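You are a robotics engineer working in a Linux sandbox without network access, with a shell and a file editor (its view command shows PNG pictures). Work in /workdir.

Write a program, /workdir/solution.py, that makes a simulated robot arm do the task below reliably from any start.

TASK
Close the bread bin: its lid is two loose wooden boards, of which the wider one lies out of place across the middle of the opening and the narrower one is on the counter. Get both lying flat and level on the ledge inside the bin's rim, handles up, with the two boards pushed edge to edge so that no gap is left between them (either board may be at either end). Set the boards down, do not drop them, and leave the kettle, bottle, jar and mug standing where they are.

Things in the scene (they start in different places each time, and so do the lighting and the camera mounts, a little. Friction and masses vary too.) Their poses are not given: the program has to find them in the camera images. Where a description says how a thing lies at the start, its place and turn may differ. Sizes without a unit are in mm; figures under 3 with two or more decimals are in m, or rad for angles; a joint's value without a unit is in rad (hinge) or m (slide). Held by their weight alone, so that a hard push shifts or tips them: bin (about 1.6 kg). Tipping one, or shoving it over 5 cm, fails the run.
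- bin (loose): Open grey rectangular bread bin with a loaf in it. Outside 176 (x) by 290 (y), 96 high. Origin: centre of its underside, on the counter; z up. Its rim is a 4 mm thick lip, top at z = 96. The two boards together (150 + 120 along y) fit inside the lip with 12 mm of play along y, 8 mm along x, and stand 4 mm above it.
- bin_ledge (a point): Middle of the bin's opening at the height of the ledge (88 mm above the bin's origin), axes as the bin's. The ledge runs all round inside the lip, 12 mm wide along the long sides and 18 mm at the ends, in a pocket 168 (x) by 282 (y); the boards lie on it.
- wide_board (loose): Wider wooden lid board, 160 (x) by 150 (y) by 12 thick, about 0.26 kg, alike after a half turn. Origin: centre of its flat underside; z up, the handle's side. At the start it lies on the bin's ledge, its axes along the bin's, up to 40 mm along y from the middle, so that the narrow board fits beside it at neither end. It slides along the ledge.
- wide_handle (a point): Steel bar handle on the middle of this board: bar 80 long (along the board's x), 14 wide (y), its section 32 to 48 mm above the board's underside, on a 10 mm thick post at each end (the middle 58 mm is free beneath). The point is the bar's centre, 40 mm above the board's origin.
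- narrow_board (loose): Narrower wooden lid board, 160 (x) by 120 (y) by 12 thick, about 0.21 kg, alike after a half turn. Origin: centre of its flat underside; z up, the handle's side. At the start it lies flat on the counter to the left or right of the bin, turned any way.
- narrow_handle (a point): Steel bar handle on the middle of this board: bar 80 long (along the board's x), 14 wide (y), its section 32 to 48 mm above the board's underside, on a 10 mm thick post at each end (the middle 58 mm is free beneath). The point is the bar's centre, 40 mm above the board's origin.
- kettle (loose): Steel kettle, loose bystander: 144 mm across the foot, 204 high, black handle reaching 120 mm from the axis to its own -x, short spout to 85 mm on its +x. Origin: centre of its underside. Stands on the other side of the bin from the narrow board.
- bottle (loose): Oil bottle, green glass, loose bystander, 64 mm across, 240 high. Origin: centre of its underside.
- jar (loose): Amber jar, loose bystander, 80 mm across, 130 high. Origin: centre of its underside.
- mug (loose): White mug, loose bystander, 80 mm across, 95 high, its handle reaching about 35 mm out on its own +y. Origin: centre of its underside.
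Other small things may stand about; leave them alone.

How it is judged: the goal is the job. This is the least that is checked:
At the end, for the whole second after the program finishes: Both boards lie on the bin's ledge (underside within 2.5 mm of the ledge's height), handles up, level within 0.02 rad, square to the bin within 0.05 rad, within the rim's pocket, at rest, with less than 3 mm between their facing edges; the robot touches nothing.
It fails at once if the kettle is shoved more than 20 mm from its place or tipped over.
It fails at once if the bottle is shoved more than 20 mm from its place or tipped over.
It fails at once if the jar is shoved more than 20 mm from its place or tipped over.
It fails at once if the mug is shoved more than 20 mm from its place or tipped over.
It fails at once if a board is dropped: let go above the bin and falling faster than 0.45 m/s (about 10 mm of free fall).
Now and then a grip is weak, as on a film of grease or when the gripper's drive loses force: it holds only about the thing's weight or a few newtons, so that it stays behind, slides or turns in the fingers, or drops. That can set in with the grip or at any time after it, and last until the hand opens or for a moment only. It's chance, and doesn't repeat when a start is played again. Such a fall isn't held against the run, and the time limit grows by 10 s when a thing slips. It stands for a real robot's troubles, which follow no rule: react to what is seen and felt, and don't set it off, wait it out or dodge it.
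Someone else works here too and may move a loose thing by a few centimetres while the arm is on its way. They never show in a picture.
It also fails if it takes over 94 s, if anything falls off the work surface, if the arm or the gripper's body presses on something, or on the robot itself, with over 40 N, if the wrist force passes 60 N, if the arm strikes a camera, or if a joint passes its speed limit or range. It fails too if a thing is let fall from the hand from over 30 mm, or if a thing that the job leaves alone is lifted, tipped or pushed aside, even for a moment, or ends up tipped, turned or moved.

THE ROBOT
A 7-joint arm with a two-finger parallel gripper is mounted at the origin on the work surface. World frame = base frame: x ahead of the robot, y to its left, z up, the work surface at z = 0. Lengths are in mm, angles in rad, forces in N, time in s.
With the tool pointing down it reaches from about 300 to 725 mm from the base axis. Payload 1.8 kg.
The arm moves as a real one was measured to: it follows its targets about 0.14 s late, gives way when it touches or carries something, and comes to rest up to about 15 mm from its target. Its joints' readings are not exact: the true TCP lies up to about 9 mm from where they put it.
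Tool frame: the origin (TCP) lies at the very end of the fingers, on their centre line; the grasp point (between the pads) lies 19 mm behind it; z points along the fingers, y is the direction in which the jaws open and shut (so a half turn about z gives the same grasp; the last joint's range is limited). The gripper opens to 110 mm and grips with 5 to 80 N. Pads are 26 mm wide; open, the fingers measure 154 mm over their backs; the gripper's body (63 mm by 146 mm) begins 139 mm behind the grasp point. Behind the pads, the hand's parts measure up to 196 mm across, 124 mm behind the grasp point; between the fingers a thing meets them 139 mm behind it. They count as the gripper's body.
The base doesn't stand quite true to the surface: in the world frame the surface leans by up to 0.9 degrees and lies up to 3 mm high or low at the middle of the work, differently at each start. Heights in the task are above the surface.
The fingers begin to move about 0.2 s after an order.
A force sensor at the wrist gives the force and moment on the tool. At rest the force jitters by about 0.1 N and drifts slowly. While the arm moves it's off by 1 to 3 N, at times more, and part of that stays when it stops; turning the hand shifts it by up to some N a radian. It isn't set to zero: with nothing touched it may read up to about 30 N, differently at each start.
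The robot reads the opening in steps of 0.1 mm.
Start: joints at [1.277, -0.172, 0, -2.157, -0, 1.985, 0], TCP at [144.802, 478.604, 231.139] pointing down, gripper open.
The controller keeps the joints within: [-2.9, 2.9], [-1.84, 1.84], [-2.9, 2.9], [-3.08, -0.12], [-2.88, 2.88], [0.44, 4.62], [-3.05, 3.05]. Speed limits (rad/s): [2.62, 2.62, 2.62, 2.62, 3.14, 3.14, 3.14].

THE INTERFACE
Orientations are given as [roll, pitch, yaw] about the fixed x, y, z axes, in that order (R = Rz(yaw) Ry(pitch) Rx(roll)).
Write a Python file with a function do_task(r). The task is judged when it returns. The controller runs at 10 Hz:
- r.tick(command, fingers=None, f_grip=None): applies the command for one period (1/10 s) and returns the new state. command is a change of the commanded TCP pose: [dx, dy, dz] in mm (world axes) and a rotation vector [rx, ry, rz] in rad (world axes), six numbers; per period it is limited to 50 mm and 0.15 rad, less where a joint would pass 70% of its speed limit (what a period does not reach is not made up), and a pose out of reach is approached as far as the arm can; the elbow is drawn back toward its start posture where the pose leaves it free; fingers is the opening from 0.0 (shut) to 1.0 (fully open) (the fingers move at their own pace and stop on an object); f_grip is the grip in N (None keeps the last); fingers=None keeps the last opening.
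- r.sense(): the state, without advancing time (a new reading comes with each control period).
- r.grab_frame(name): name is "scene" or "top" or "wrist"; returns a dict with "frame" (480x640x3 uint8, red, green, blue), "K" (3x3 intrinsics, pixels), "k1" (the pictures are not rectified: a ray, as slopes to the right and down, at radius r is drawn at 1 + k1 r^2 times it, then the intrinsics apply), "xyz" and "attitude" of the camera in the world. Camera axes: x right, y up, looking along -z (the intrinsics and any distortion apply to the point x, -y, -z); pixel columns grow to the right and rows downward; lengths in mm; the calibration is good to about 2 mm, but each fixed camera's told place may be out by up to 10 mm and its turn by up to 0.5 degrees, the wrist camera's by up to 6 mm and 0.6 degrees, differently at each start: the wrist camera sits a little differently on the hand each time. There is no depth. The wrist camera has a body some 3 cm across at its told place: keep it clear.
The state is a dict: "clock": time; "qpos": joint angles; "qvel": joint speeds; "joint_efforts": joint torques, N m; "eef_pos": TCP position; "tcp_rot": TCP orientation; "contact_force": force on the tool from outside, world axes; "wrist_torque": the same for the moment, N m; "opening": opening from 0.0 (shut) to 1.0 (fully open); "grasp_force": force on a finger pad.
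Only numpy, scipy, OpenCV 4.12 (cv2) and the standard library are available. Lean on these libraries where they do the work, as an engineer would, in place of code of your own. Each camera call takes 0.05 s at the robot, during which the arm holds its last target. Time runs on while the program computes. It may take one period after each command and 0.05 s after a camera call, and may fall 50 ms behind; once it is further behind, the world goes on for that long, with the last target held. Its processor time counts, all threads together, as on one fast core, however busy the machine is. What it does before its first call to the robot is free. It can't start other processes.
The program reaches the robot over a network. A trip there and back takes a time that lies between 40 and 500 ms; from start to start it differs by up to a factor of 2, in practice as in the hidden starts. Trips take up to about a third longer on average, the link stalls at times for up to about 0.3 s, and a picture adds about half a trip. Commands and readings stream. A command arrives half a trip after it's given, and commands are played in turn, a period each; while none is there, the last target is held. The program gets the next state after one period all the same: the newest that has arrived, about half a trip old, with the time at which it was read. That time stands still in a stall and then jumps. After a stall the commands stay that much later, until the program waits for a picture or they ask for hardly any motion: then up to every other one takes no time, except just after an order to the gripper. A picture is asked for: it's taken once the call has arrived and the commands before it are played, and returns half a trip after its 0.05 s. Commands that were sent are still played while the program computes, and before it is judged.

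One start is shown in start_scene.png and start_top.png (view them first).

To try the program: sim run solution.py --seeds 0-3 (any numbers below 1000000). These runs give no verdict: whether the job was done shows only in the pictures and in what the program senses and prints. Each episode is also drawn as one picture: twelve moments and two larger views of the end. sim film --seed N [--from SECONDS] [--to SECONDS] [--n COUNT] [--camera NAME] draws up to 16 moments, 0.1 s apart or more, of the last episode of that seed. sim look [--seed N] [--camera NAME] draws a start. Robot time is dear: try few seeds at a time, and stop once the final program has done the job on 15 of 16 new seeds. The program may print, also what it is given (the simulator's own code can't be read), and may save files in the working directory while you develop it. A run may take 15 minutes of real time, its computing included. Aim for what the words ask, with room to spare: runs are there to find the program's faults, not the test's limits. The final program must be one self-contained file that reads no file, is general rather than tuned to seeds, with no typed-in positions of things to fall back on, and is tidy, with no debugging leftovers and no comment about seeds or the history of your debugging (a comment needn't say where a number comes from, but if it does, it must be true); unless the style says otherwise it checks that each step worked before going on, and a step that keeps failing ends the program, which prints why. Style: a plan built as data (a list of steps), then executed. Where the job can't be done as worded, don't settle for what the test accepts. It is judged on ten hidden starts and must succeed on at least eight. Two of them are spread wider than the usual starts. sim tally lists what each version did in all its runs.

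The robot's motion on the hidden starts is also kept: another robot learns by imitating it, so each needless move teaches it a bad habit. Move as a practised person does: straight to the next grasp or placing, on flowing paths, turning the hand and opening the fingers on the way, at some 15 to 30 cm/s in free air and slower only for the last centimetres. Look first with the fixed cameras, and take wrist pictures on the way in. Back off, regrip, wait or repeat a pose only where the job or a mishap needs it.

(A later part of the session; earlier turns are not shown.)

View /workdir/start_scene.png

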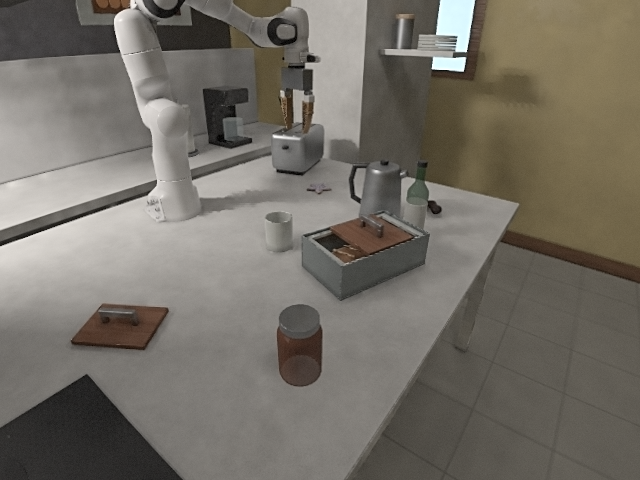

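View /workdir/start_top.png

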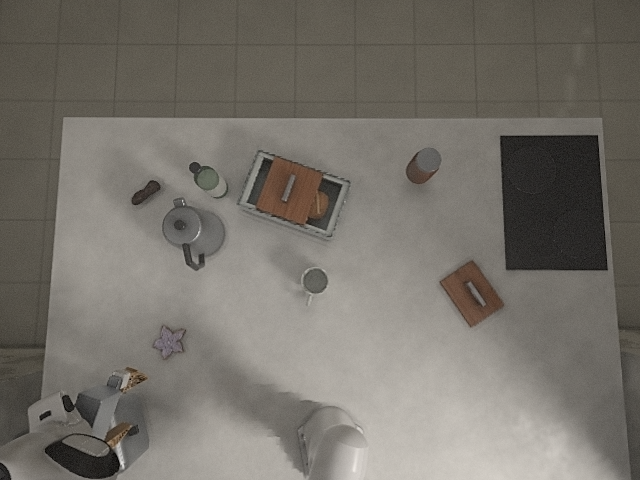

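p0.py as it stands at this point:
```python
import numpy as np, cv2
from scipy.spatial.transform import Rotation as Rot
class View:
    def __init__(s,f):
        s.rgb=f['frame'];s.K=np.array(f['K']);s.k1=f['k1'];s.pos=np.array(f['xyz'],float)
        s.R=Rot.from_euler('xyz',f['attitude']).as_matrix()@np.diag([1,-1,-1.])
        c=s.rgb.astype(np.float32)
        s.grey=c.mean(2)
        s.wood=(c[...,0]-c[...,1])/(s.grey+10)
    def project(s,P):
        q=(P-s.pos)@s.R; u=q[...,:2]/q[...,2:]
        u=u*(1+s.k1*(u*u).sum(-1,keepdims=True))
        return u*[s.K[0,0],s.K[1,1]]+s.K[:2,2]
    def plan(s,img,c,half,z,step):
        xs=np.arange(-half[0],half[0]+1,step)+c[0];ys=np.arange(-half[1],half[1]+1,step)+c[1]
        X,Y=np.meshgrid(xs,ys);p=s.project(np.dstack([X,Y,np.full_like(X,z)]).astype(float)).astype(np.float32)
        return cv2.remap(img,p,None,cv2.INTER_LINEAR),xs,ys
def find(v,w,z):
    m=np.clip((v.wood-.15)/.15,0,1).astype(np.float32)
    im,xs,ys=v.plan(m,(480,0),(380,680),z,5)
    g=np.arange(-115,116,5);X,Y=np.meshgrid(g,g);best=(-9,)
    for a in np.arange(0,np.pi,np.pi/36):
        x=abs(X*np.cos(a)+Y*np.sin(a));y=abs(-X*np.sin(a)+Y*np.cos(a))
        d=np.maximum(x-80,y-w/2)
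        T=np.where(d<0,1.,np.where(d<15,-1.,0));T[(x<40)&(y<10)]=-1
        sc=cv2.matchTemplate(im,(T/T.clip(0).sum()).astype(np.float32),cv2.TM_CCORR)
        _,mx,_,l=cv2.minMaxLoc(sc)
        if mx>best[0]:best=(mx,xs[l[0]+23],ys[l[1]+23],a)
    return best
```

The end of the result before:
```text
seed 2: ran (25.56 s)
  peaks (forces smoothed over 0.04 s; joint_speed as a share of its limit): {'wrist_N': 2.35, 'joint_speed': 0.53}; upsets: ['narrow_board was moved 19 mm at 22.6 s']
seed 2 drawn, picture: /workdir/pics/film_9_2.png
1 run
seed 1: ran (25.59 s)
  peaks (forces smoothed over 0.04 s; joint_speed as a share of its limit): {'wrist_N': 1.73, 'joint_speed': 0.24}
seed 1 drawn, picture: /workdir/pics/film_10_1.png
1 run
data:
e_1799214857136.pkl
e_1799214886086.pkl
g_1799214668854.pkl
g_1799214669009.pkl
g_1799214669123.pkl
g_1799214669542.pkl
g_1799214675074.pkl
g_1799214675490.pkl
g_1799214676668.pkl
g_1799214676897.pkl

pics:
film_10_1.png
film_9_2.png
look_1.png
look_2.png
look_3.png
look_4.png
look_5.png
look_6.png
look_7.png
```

```bash
cd /workdir; python3 -c "
from p0 import *
import pickle,glob
np.set_printoptions(precision=2,suppress=True,linewidth=200)
o=[]
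for k,f in enumerate(sorted(glob.glob('data/e_*'))):
    L,F,W,N=pickle.load(open(f,'rb'))
    print(W,N)
    I=[x[1]['frame'][:,:,::-1] for x in F[2:]]
    cv2.imwrite(f'm{k}.png',np.vstack([np.hstack(I[0:3]),np.hstack(I[3:6])]))
    for n,fr,s,i in F[1:]:
        R=Rot.from_euler('xyz',s['tcp_rot']);print(i,s['clock'],R.inv().apply(fr['xyz']-s['eef_pos']),(R.inv()*Rot.from_euler('xyz',fr['attitude'])).as_euler('xyz')*1000)
    for i,(c,s,t) in enumerate(L):
        if i%(2 if k==1 else 4)==0:
            e=(Rot.from_euler('xyz',s['tcp_rot'])*Rot.from_euler('xyz',[np.pi,0,c[3]]).inv()).as_rotvec()*1000
            print(i,round(s['clock'],2),c,s['eef_pos']-c[:3],e.round(0),s['contact_force']-L[0][1]['contact_force'],round(s['opening'],2),round(s['qpos'][3],2))
" > o.txt; cat o.txt
```

View /workdir/m0.png

View /workdir/m1.png

```text
(0.8090764880180359, np.int64(715), np.int64(-10), np.float64(2.792526803190927)) (0.7574723958969116, np.int64(485), np.int64(-325), np.float64(2.6179938779914944))
0 0.6 [  68.45   -0.78 -221.57] [2931.31   -0.56 1569.89]
36 4.5333 [  65.85   -0.24 -221.54] [2932.3     1.05 1563.71]
44 5.85 [  68.19   -0.75 -221.77] [2931.73    0.07 1569.71]
64 8.2083 [  68.39   -0.79 -221.61] [2931.44   -0.33 1569.84]
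156 17.7917 [  68.45   -0.78 -221.58] [2931.33   -0.56 1569.91]
188 21.4917 [  66.92   -1.2  -221.26] [2932.15   -1.17 1569.58]
211 24.1667 [  68.44   -0.8  -221.62] [2931.28    0.31 1569.87]
0 0.7 [145.92 478.11 231.21   1.27] [-0.45  0.5  -0.16] [0. 0. 1.] [0. 0. 0.] 1.0 -2.16
4 1.11 [182.29 437.46 243.46   1.17] [-34.94  40.57 -12.41] [  0.   1. 100.] [-0.65 -0.01  0.54] 1.0 -2.16
8 1.5 [271.45 337.8  273.52   0.92] [-79.97 104.47 -34.79] [ -8.  16. 243.] [ 0.2   0.01 -1.99] 1.0 -2.18
12 1.91 [340.03 261.15 296.64   0.73] [-50.22  71.94 -20.96] [  0.  14. 176.] [-1.16 -1.59  2.41] 1.0 -2.23
16 2.29 [350.38 249.7  299.95   0.7 ] [-7.16 13.02 -9.31] [12. 12. 28.] [ 1.42 -1.01 -0.69] 1.0 -2.23
20 2.71 [383.64 223.09 295.86   0.59] [-32.33  29.57  -2.78] [  9.   6. 106.] [-0.73  0.81 -0.35] 0.82 -2.22
24 3.1 [482.23 144.21 283.73   0.27] [-100.3    73.1     9.04] [ 11.   1. 312.] [-0.99  1.15 -0.43] 0.5 -2.21
28 3.5 [598.57  51.14 269.41  -0.1 ] [-115.96   79.47   12.11] [  3. -10. 364.] [-0.92  0.6   0.69] 0.5 -2.06
32 3.89 [666.35  -3.08 261.06  -0.32] [-71.74  45.16   6.18] [  1. -16. 223.] [-0.07  0.23  1.  ] 0.5 -1.76
36 4.63 [675.   -10.   260.    -0.35] [-2.84 -2.77 -5.48] [-15.  -3.  20.] [-0.67 -0.28  0.34] 0.5 -1.4
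40 5.06 [675.   -10.   260.    -0.35] [-2.38 -0.6  -4.5 ] [-10.  -3.  19.] [-0.54 -0.25 -0.16] 0.5 -1.4
44 5.94 [675.2  -10.   259.54  -0.35] [-0.82  4.16 -5.64] [10. -3. 16.] [-0.73 -0.26  0.17] 0.5 -1.39
48 6.36 [688.86 -10.   228.8   -0.35] [-14.61   4.64  24.1 ] [10. -1. 16.] [-0.82 -0.11  0.25] 0.5 -1.39
52 6.75 [710.86 -10.   179.32  -0.35] [-25.77   4.88  44.76] [11.  3. 16.] [0.8  0.36 0.53] 0.5 -1.39
56 7.16 [715.   -10.   170.    -0.35] [-11.43   4.43  -0.23] [ 8. 11. 15.] [ 0.43 -0.42  0.03] 0.5 -1.38
60 7.51 [715.   -10.   170.    -0.35] [-6.06  4.01 -4.78] [ 7.  7. 15.] [-0.13 -0.3  -0.27] 0.5 -1.36
64 8.3 [715.17  -9.53 170.    -0.35] [-5.24  3.53 -4.21] [ 8.  6. 15.] [-0.59 -0.2   0.19] 0.5 -1.36
68 8.69 [715.86  -7.65 170.    -0.35] [-5.74  2.3  -4.09] [ 7.  6. 15.] [-0.6  -0.62 -0.15] 0.5 -1.36
72 9.12 [716.54  -5.77 170.    -0.35] [-5.89  2.52 -3.66] [ 7.  5. 15.] [-0.22 -0.63 -0.1 ] 0.5 -1.35
76 9.53 [717.22  -3.89 170.    -0.35] [-6.09  2.51 -3.22] [ 7.  4. 15.] [-0.72 -0.75 -0.12] 0.5 -1.35
80 9.92 [717.91  -2.01 170.    -0.35] [-6.32  2.48 -2.76] [ 7.  3. 15.] [-0.61 -0.74 -0.1 ] 0.5 -1.35
84 10.32 [718.59  -0.13 170.    -0.35] [-6.22  2.47 -2.64] [ 7.  2. 15.] [-0.34 -0.46 -0.46] 0.5 -1.35
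88 10.73 [719.28   1.75 170.    -0.35] [-5.81  2.51 -2.76] [ 7.  1. 15.] [-0.49 -0.22 -0.07] 0.5 -1.34
92 11.11 [719.96   3.63 170.    -0.35] [-5.52  2.28 -2.79] [ 7. -0. 15.] [-0.78 -0.36  0.26] 0.5 -1.34
96 11.5 [720.13   4.1  170.    -0.35] [-4.64  3.65 -2.85] [ 7. -1. 15.] [-0.76 -0.61  0.01] 0.5 -1.34
100 11.93 [719.96   3.63 170.    -0.35] [-4.08  4.43 -2.92] [ 7. -2. 15.] [-0.41 -0.54  0.16] 0.5 -1.34
104 12.31 [719.28   1.75 170.    -0.35] [-3.38  5.79 -2.91] [ 7. -2. 15.] [-0.25 -0.46 -0.03] 0.5 -1.33
108 12.7 [718.59  -0.13 170.    -0.35] [-2.68  5.65 -2.93] [ 7. -2. 13.] [-0.39 -0.76  0.4 ] 0.5 -1.33
112 13.12 [717.91  -2.01 170.    -0.35] [-1.99  5.6  -2.94] [ 6. -2. 11.] [-0.35 -0.04  0.2 ] 0.5 -1.33
116 13.52 [717.22  -3.89 170.    -0.35] [-1.31  5.66 -2.96] [ 6. -2.  9.] [-0.53 -0.22  0.03] 0.5 -1.33
120 13.92 [716.54  -5.77 170.    -0.35] [-0.63  5.68 -2.96] [ 6. -2.  7.] [-0.19 -0.03  0.01] 0.5 -1.33
124 14.32 [715.86  -7.65 170.    -0.35] [ 0.04  5.71 -2.98] [ 6. -2.  5.] [-0.22  0.23  0.03] 0.5 -1.33
128 14.71 [715.17  -9.53 170.    -0.35] [ 0.72  5.76 -2.98] [ 6. -2.  2.] [-0.15  0.15  0.01] 0.5 -1.33
132 15.12 [715.   -10.   170.    -0.35] [ 0.88  4.35 -2.99] [ 5. -2.  0.] [-0.83  0.02  0.21] 0.5 -1.33
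136 15.53 [715.18  -9.52 170.    -0.35] [ 0.69  3.6  -3.  ] [ 5. -2. -0.] [-0.56 -0.16  0.19] 0.5 -1.33
140 15.92 [725.26  18.19 170.    -0.35] [ -9.39 -22.73  -3.01] [ 6. -2.  2.] [-0.52  0.29  0.18] 0.37 -1.33
144 16.32 [735.35  45.9  170.    -0.35] [-15.   -23.31  -1.86] [18. -2. 12.] [-0.61 -0.54  0.67] 0.13 -1.3
148 16.71 [735.52  46.38 170.    -0.35] [-4.94  4.04 -3.45] [16. -2. 15.] [-0.71 -0.07 -0.24] 0.13 -1.23
152 17.11 [735.52  46.38 170.    -0.35] [-3.31  4.1  -3.15] [16. -3. 15.] [-0.6  -0.26 -0.21] 0.13 -1.22
156 17.9 [734.22  46.09 170.56  -0.35] [-1.99  4.4  -3.6 ] [16. -3. 15.] [-0.76 -0.27 -0.09] 0.13 -1.22
160 18.27 [646.95  26.84 208.13  -0.35] [ 85.27  23.4  -41.08] [16. -3. 15.] [ 0.17  0.09 -0.25] 0.34 -1.22
164 18.7 [506.45  -4.16 268.61  -0.35] [154.81  33.5  -58.24] [ 8.  7. -7.] [ 1.3  -1.28  0.95] 0.5 -1.54
168 18.97 [480.01 -10.36 280.    -0.35] [ 77.52  16.23 -12.78] [ 11.   4. -14.] [-1.13  0.27 -0.09] 0.5 -1.88
172 19.48 [480.52 -42.61 280.    -0.37] [ 0.02 39.78 -0.04] [14. 10.  6.] [-0.85 -0.14 -0.49] 0.5 -2.1
176 19.9 [ 482.03 -138.17  280.     -0.42] [ -2.   114.03  -1.11] [12.  9. 49.] [-2.02  1.49 -0.11] 0.5 -2.1
180 20.3 [ 483.82 -250.92  280.     -0.48] [ -8.42 139.85  -2.37] [14. -2. 64.] [-0.17 -0.36 -0.05] 0.5 -2.09
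184 20.7 [ 484.87 -316.62  280.     -0.52] [-8.89 90.05 -2.31] [ 5. -9. 38.] [ 0.89  2.19 -0.99] 0.5 -1.98
188 21.57 [ 485.   -325.    279.55   -0.52] [-3.66  0.18 -3.54] [-18.   4.  -6.] [-0.92 -0.4  -0.21] 0.5 -1.79
192 21.98 [ 485.   -325.    244.32   -0.52] [-3.23  0.91 31.34] [-17.   5.  -5.] [-0.48 -0.71  0.55] 0.5 -1.79
196 22.36 [ 485.   -325.    163.96   -0.52] [-0.62 -1.3  78.92] [-16.  11.  -5.] [ 0.25 -0.02  0.47] 0.5 -1.83
200 22.77 [ 485.   -325.    113.27   -0.52] [-0.54 -1.23 48.66] [-15.  15.  -5.] [-1.55 -0.87  0.68] 0.5 -1.97
204 23.2 [ 485.   -325.    110.     -0.52] [-2.68 -0.18 -0.35] [-12.  21.  -5.] [-0.18 -0.15 -0.46] 0.5 -2.03
208 23.59 [ 485.   -325.    110.     -0.52] [-1.82  0.03 -1.75] [-10.  18.  -5.] [-0.2  -0.22  0.52] 0.5 -2.03
(0.8219339847564697, np.int64(610), np.int64(-70), np.float64(0.3490658503988659)) (0.8701479434967041, np.int64(610), np.int64(215), np.float64(0.08726646259971647))
0 0.5667 [  68.45   -0.78 -221.57] [2931.31   -0.55 1569.91]
36 4.6 [  66.18   -1.94 -221.73] [2931.16   -2.6  1568.82]
44 5.8 [  68.43   -0.83 -221.59] [2931.18   -0.22 1569.93]
64 8.2167 [  68.41   -0.83 -221.57] [2930.72    0.74 1569.98]
156 17.7833 [  68.45   -0.79 -221.57] [2931.31   -0.55 1569.88]
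188 21.45 [  66.32   -0.57 -221.11] [2931.66   -1.15 1567.57]
211 24.1917 [  68.44   -0.75 -221.59] [2931.04   -1.67 1569.93]
0 0.68 [145.92 478.11 231.2    1.27] [-0.45  0.51 -0.15] [0. 0. 1.] [0. 0. 0.] 1.0 -2.16
2 0.85 [155.44 467.47 234.41   1.25] [-9.98 11.15 -3.35] [ 0.  0. 28.] [-0.27 -0.2   0.24] 1.0 -2.16
4 1.11 [182.28 437.46 243.46   1.17] [-35.18  40.65 -12.41] [  0.   1. 100.] [-1.23  0.2  -0.07] 1.0 -2.16
6 1.31 [224.01 390.82 257.53   1.05] [-64.81  80.28 -26.32] [ -3.   6. 189.] [-1.92  1.44  1.12] 1.0 -2.16
8 1.47 [271.45 337.79 273.52   0.92] [-88.53 112.55 -37.37] [ -7.  15. 264.] [-0.51  2.51 -1.88] 1.0 -2.17
10 1.69 [313.18 291.15 287.59   0.8 ] [-77.52 105.51 -32.98] [ -7.  16. 251.] [-1.24 -0.34 -0.54] 1.0 -2.21
12 1.91 [340.03 261.15 296.64   0.73] [-52.03  74.17 -21.65] [  0.  14. 182.] [0.99 0.57 1.77] 1.0 -2.23
14 2.09 [349.55 250.51 299.85   0.7 ] [-27.53  41.47 -13.58] [  7.  12. 102.] [ 1.17 -0.97  0.03] 1.0 -2.23
16 2.31 [350.25 249.63 299.95   0.7 ] [-6.57 12.48 -9.22] [12. 12. 25.] [ 1.07 -1.2   1.02] 1.0 -2.22
18 2.47 [355.85 241.48 298.94   0.69] [-6.8  13.99 -6.81] [12. 11. 14.] [-0.24 -0.97  0.05] 1.0 -2.22
20 2.71 [372.77 216.88 295.86   0.66] [-22.06  36.41  -2.92] [ 9.  7. 36.] [-0.85 -0.35  0.31] 0.9 -2.22
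22 2.91 [401.74 174.75 290.59   0.62] [-45.11  70.16   2.59] [ 8.  5. 63.] [-1.43  0.21 -0.08] 0.51 -2.22
24 3.11 [439.51 119.8  283.73   0.56] [-66.56  99.52   8.87] [ 9.  6. 93.] [-0.52 -0.2  -0.15] 0.5 -2.22
26 3.29 [480.49  60.2  276.27   0.49] [-83.29 117.06  13.15] [ 12.   7. 116.] [-0.08  1.8  -0.97] 0.5 -2.22
28 3.51 [518.26   5.25 269.41   0.43] [-83.34 111.39  11.46] [ 22.   2. 111.] [-3.14 -0.2   0.73] 0.5 -2.2
30 3.7 [547.23 -36.88 264.14   0.39] [-74.44  94.39   9.74] [15. -5. 97.] [-1.14 -1.26 -1.6 ] 0.5 -2.15
32 3.89 [564.15 -61.48 261.06   0.36] [-56.79  64.24   6.61] [ 2. -7. 69.] [-1.64 -1.38 -0.6 ] 0.5 -2.07
34 4.11 [569.75 -69.63 260.05   0.35] [-31.78  28.67   1.49] [-3. -3. 29.] [-0.01 -0.83 -0.1 ] 0.5 -1.97
36 4.69 [570.   -70.   260.     0.35] [-2.99 -1.62 -4.51] [-16.  -4.  -5.] [-0.83 -0.58 -0.13] 0.5 -1.87
38 4.91 [570.   -70.   260.     0.35] [-2.59 -1.06 -4.12] [-16.  -4.  -4.] [-0.93 -0.21  0.13] 0.5 -1.86
40 5.11 [570.   -70.   260.     0.35] [-2.57 -0.97 -4.24] [-16.  -4.  -4.] [-0.74 -0.38  0.25] 0.5 -1.86
42 5.3 [570.   -70.   260.     0.35] [-2.51 -0.88 -4.33] [-15.  -4.  -4.] [-0.84 -0.36  0.2 ] 0.5 -1.86
44 5.91 [570.2  -70.   259.54   0.35] [-2.51 -0.6  -4.02] [-13.  -4.  -4.] [-0.98 -0.23  0.13] 0.5 -1.86
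46 6.09 [574.14 -70.   250.68   0.35] [-6.44 -0.53  4.84] [-13.  -4.  -4.] [-0.96 -0.19  0.14] 0.5 -1.86
48 6.31 [583.86 -70.   228.8    0.35] [-16.17  -0.2   26.33] [-13.  -4.  -3.] [-1.   -0.32  0.54] 0.5 -1.86
50 6.45 [596.14 -70.   201.2    0.35] [-28.21  -0.28  50.12] [-14.   1.  -3.] [-0.91 -0.39  0.31] 0.5 -1.86
52 6.71 [605.86 -70.   179.32   0.35] [-24.94  -0.2   47.35] [-16.   1.  -6.] [-2.53 -2.52  2.39] 0.5 -1.86
54 6.91 [609.8  -70.   170.46   0.35] [-17.75  -0.58  27.42] [-19.   6.  -6.] [-1.69 -0.33 -0.86] 0.5 -1.86
56 7.1 [610.   -70.   170.     0.35] [-10.6   -0.94   6.53] [-20.   9.  -6.] [-1.11  0.23 -0.01] 0.5 -1.86
58 7.3 [610.   -70.   170.     0.35] [-7.68 -1.18 -4.27] [-20.  12.  -6.] [-0.85 -0.86 -0.78] 0.5 -1.86
60 7.5 [610.   -70.   170.     0.35] [-6.69 -0.78 -4.38] [-17.  10.  -6.] [-0.96 -0.36  0.65] 0.5 -1.86
62 7.71 [610.   -70.   170.     0.35] [-5.63 -0.28 -3.65] [-14.   8.  -6.] [-0.66 -0.27  0.28] 0.5 -1.86
64 8.31 [609.83 -69.53 170.     0.35] [-5.16  0.72 -4.02] [-8.  8. -5.] [-0.84 -0.22  0.4 ] 0.5 -1.86
66 8.51 [609.49 -68.59 170.     0.35] [-4.78 -0.15 -4.01] [-8.  8. -5.] [-0.81 -0.5   0.38] 0.5 -1.86
68 8.72 [609.14 -67.65 170.     0.35] [-4.37 -0.16 -4.14] [-6.  8. -4.] [-0.99 -0.4  -0.02] 0.5 -1.86
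70 8.91 [608.8  -66.71 170.     0.35] [-3.93  0.21 -4.32] [-4.  8. -2.] [-1.2  -0.49 -0.2 ] 0.5 -1.86
72 9.12 [608.46 -65.77 170.     0.35] [-3.5   0.62 -4.5 ] [-2.  8. -1.] [-0.87 -0.52  0.26] 0.5 -1.86
74 9.31 [608.12 -64.83 170.     0.35] [-3.07  0.88 -4.64] [-0.  8.  1.] [-0.74 -0.19 -0.  ] 0.5 -1.86
76 9.47 [607.78 -63.89 170.     0.35] [-2.64  0.99 -4.75] [1. 8. 2.] [-0.89 -0.47  0.16] 0.5 -1.86
78 9.68 [607.43 -62.95 170.     0.35] [-2.21  1.26 -4.86] [3. 8. 4.] [-0.56 -0.28  0.08] 0.5 -1.86
80 9.92 [607.09 -62.01 170.     0.35] [-1.76  1.73 -4.97] [5. 8. 5.] [-1.09 -0.48 -0.03] 0.5 -1.86
82 10.11 [606.75 -61.07 170.     0.35] [-1.32  1.89 -5.04] [6. 8. 7.] [-0.96 -0.37  0.54] 0.5 -1.86
84 10.31 [606.41 -60.13 170.     0.35] [-0.89  2.05 -5.11] [7. 8. 8.] [-0.56 -0.6   0.02] 0.5 -1.86
86 10.53 [606.07 -59.19 170.     0.35] [-0.46  2.28 -5.18] [ 9.  8. 10.] [-0.93 -0.58  0.09] 0.5 -1.86
88 10.71 [605.72 -58.25 170.     0.35] [-0.04  2.32 -5.21] [10.  8. 11.] [-0.66 -0.48  0.25] 0.5 -1.86
90 10.93 [605.38 -57.31 170.     0.35] [ 0.4   2.54 -5.27] [11.  8. 13.] [-0.58 -0.46  0.16] 0.5 -1.86
92 11.11 [605.04 -56.37 170.     0.35] [ 0.81  2.55 -5.3 ] [12.  8. 14.] [-0.75 -0.29  0.22] 0.5 -1.86
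94 11.32 [604.87 -55.9  170.     0.35] [ 1.08  3.21 -5.34] [12.  8. 14.] [-0.75 -0.05  0.24] 0.5 -1.86
96 11.46 [604.87 -55.9  170.     0.35] [ 1.14  4.01 -5.35] [13.  8. 14.] [-0.68 -0.49  0.08] 0.5 -1.86
98 11.66 [604.87 -55.9  170.     0.35] [ 1.2   4.84 -5.38] [14.  8. 14.] [-0.67 -0.59  0.15] 0.5 -1.86
100 11.92 [605.04 -56.37 170.     0.35] [ 1.01  5.25 -5.41] [14.  8. 14.] [-0.95 -0.41  0.05] 0.5 -1.86
102 12.12 [605.38 -57.31 170.     0.35] [ 0.66  6.11 -5.42] [14.  8. 14.] [-0.75 -0.53  0.16] 0.5 -1.86
104 12.28 [605.72 -58.25 170.     0.35] [ 0.29  6.79 -5.43] [14.  8. 14.] [-0.64 -0.47 -0.06] 0.5 -1.86
106 12.5 [606.07 -59.19 170.     0.35] [-0.15  6.72 -5.45] [14.  8. 13.] [-0.92 -0.23  0.38] 0.5 -1.86
108 12.72 [606.41 -60.13 170.     0.35] [-0.58  6.64 -5.45] [13.  8. 12.] [-1.08 -0.4   0.55] 0.5 -1.86
110 12.93 [606.75 -61.07 170.     0.35] [-1.01  6.71 -5.47] [13.  8. 10.] [-0.56 -0.32  0.41] 0.5 -1.86
112 13.09 [607.09 -62.01 170.     0.35] [-1.42  6.97 -5.48] [13.  8. 10.] [-0.67  0.17  0.01] 0.5 -1.86
114 13.31 [607.43 -62.95 170.     0.35] [-1.84  6.99 -5.48] [13.  8.  8.] [-0.48 -0.05  0.19] 0.5 -1.86
116 13.51 [607.78 -63.89 170.     0.35] [-2.27  7.06 -5.49] [13.  8.  7.] [-0.87 -0.07  0.4 ] 0.5 -1.86
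118 13.7 [608.12 -64.83 170.     0.35] [-2.69  7.17 -5.5 ] [13.  8.  6.] [-0.84 -0.23 -0.21] 0.5 -1.86
120 13.9 [608.46 -65.77 170.     0.35] [-3.12  7.26 -5.5 ] [13.  8.  5.] [-0.65 -0.04  0.04] 0.5 -1.86
122 14.11 [608.8  -66.71 170.     0.35] [-3.56  7.31 -5.51] [13.  8.  4.] [-0.74 -0.26  0.27] 0.5 -1.86
124 14.29 [609.14 -67.65 170.     0.35] [-3.98  7.46 -5.52] [13.  8.  3.] [-0.67  0.22  0.35] 0.5 -1.86
126 14.48 [609.49 -68.59 170.     0.35] [-4.39  7.58 -5.5 ] [12.  8.  2.] [-1.13  0.15 -0.25] 0.5 -1.86
128 14.72 [609.83 -69.53 170.     0.35] [-4.57  7.5  -5.24] [12.  8.  1.] [-0.92 -0.2   0.18] 0.5 -1.86
130 14.9 [610.   -70.   170.     0.35] [-4.56  7.16 -4.97] [12.  7. -0.] [-0.79 -0.13  0.04] 0.5 -1.86
132 15.12 [610.   -70.   170.     0.35] [-4.36  6.2  -4.68] [12.  7. -2.] [-1.15 -0.24  0.04] 0.5 -1.86
134 15.32 [610.   -70.   170.     0.35] [-4.26  5.71 -4.52] [12.  6. -2.] [-0.71 -0.08 -0.15] 0.5 -1.86
136 15.52 [609.82 -69.52 170.     0.35] [-4.07  5.33 -4.52] [12.  6. -2.] [-0.7  -0.17 -0.  ] 0.5 -1.86
138 15.72 [606.65 -60.81 170.     0.35] [-0.89 -3.31 -4.53] [12.  6. -2.] [-0.68 -0.23 -0.15] 0.5 -1.86
140 15.92 [599.74 -41.81 170.     0.35] [  6.11 -21.52  -4.53] [12.  6. -0.] [-0.67 -0.38 -0.06] 0.44 -1.86
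142 16.12 [592.83 -22.81 170.     0.35] [ 13.69 -33.53  -4.57] [14.  6.  8.] [-1.42 -1.49 -0.51] 0.14 -1.86
144 16.26 [589.65 -14.1  170.     0.35] [ 17.11 -31.17  -5.03] [18.  7. 10.] [-0.2  -0.26  0.3 ] 0.13 -1.86
146 16.52 [589.48 -13.62 170.     0.35] [10.83 -6.23 -6.33] [20. 13. 12.] [-1.64 -0.18 -0.22] 0.13 -1.88
148 16.72 [589.48 -13.62 170.     0.35] [ 6.16  3.79 -5.33] [19. 13. 13.] [-1.03  0.4   0.11] 0.13 -1.9
150 16.89 [589.48 -13.62 170.     0.35] [ 4.92  4.11 -4.85] [19. 13. 13.] [-0.59 -0.41  0.1 ] 0.13 -1.91
152 17.12 [589.48 -13.62 170.     0.35] [ 4.82  4.09 -5.14] [19. 13. 13.] [-0.68 -0.48 -0.01] 0.13 -1.91
154 17.32 [589.48 -13.62 170.     0.35] [ 4.8   4.1  -5.19] [19. 13. 13.] [-0.72 -0.28  0.15] 0.13 -1.91
156 17.94 [588.92 -13.91 170.56   0.35] [ 5.37  4.38 -5.74] [19. 13. 13.] [-0.74 -0.34  0.24] 0.13 -1.91
158 18.13 [578.15 -19.45 181.39   0.35] [ 16.14   9.92 -16.57] [19. 13. 13.] [-0.84 -0.16  0.14] 0.13 -1.91
160 18.33 [551.53 -33.16 208.13   0.35] [ 42.46  22.94 -42.65] [18. 12. 12.] [ 0.12 -0.1  -0.42] 0.36 -1.91
162 18.51 [517.95 -50.46 241.87   0.35] [ 71.68  35.91 -69.59] [16.  7.  5.] [-0.5   0.31 -0.54] 0.5 -1.93
164 18.72 [491.33 -64.16 268.61   0.35] [ 75.76  36.8  -69.94] [12. 10. -8.] [-0.33 -1.44 -0.3 ] 0.5 -1.96
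166 18.93 [480.56 -69.71 279.44   0.35] [ 51.89  23.92 -40.35] [ 12.   9. -11.] [-0.72 -0.14  0.67] 0.5 -2.01
168 19.12 [480.15 -69.67 280.     0.35] [ 23.48   9.85 -10.79] [ 13.   3. -13.] [-2.09 -1.77 -0.01] 0.5 -2.05
170 19.32 [483.46 -62.42 280.     0.34] [ 5.8  -2.04  1.22] [13. -4. -6.] [-1.01 -0.99  0.68] 0.5 -2.07
172 19.53 [493.46 -40.5  280.     0.32] [ -7.55 -23.43  -1.12] [14.  1. 15.] [-0.44 -1.07 -0.22] 0.5 -2.08
174 19.69 [510.57  -2.98 280.     0.29] [-24.75 -57.7   -1.71] [13.  3. 56.] [-1.43 -1.43  0.52] 0.5 -2.08
176 19.88 [532.89  45.96 280.     0.24] [-45.4  -93.13  -1.76] [ 7.  3. 95.] [-0.66 -1.15  0.05] 0.5 -2.08
178 20.13 [557.11  99.04 280.     0.19] [ -55.22 -102.9    -1.7 ] [ -6.  -0. 103.] [-2.67 -0.33  1.05] 0.5 -2.05
180 20.32 [579.43 147.98 280.     0.15] [ -57.29 -106.49   -1.51] [ -9.  -5. 109.] [-1.36 -1.19 -0.24] 0.5 -1.99
182 20.52 [596.54 185.5  280.     0.11] [-48.43 -88.32  -2.41] [  0. -13.  96.] [-0.42  0.07  1.17] 0.5 -1.88
184 20.73 [606.54 207.42 280.     0.09] [-35.11 -54.73  -3.66] [ 14. -10.  69.] [-0.49 -0.2   0.29] 0.5 -1.75
186 20.93 [609.85 214.67 280.     0.09] [-22.04 -27.26  -4.58] [16. -5. 45.] [-0.72 -0.95 -0.17] 0.5 -1.64
188 21.56 [610.   215.   279.55   0.09] [-3.31  1.72 -4.02] [18.  1. 15.] [-1.06 -0.44  0.14] 0.5 -1.5
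190 21.73 [610.   215.   270.15   0.09] [-3.11  1.27  5.8 ] [18.  1. 14.] [-1.22 -0.52  0.36] 0.5 -1.5
192 21.97 [610.   215.   244.32   0.09] [-3.01  0.85 31.04] [16.  1. 13.] [-1.27 -0.27  0.23] 0.5 -1.5
194 22.16 [610.   215.   205.59   0.09] [-2.64  0.61 63.82] [12.  6. 13.] [-0.7   0.04  0.9 ] 0.5 -1.5
196 22.33 [610.   215.   163.96   0.09] [ 0.65  1.46 86.01] [12.  4. 12.] [-0.94 -0.42  2.13] 0.5 -1.54
198 22.56 [610.   215.   130.72   0.09] [ 2.37  2.12 74.23] [12.  6. 12.] [0.44 0.31 0.62] 0.5 -1.62
200 22.77 [610.   215.   113.27   0.09] [ 1.36  2.04 46.2 ] [11.  9. 11.] [-1.57 -0.25  0.98] 0.5 -1.7
202 22.97 [610.   215.   110.     0.09] [-0.25  1.56 16.04] [11. 12. 11.] [-0.17  0.27  0.2 ] 0.5 -1.74
204 23.16 [610.   215.   110.     0.09] [-1.11  1.03 -0.06] [ 9. 14. 10.] [-0.63 -0.65 -0.71] 0.5 -1.76
206 23.32 [610.   215.   110.     0.09] [-1.04  0.64 -2.43] [ 8. 13. 10.] [-1.13 -0.34  0.31] 0.5 -1.76
208 23.56 [610.   215.   110.     0.09] [-0.44  0.27 -2.46] [ 5. 11. 10.] [-1.08 -0.07  0.17] 0.5 -1.76
210 23.77 [610.   215.   110.     0.09] [-0.22 -0.23 -2.56] [ 3. 10. 10.] [-0.66 -0.16  0.22] 0.5 -1.76
```

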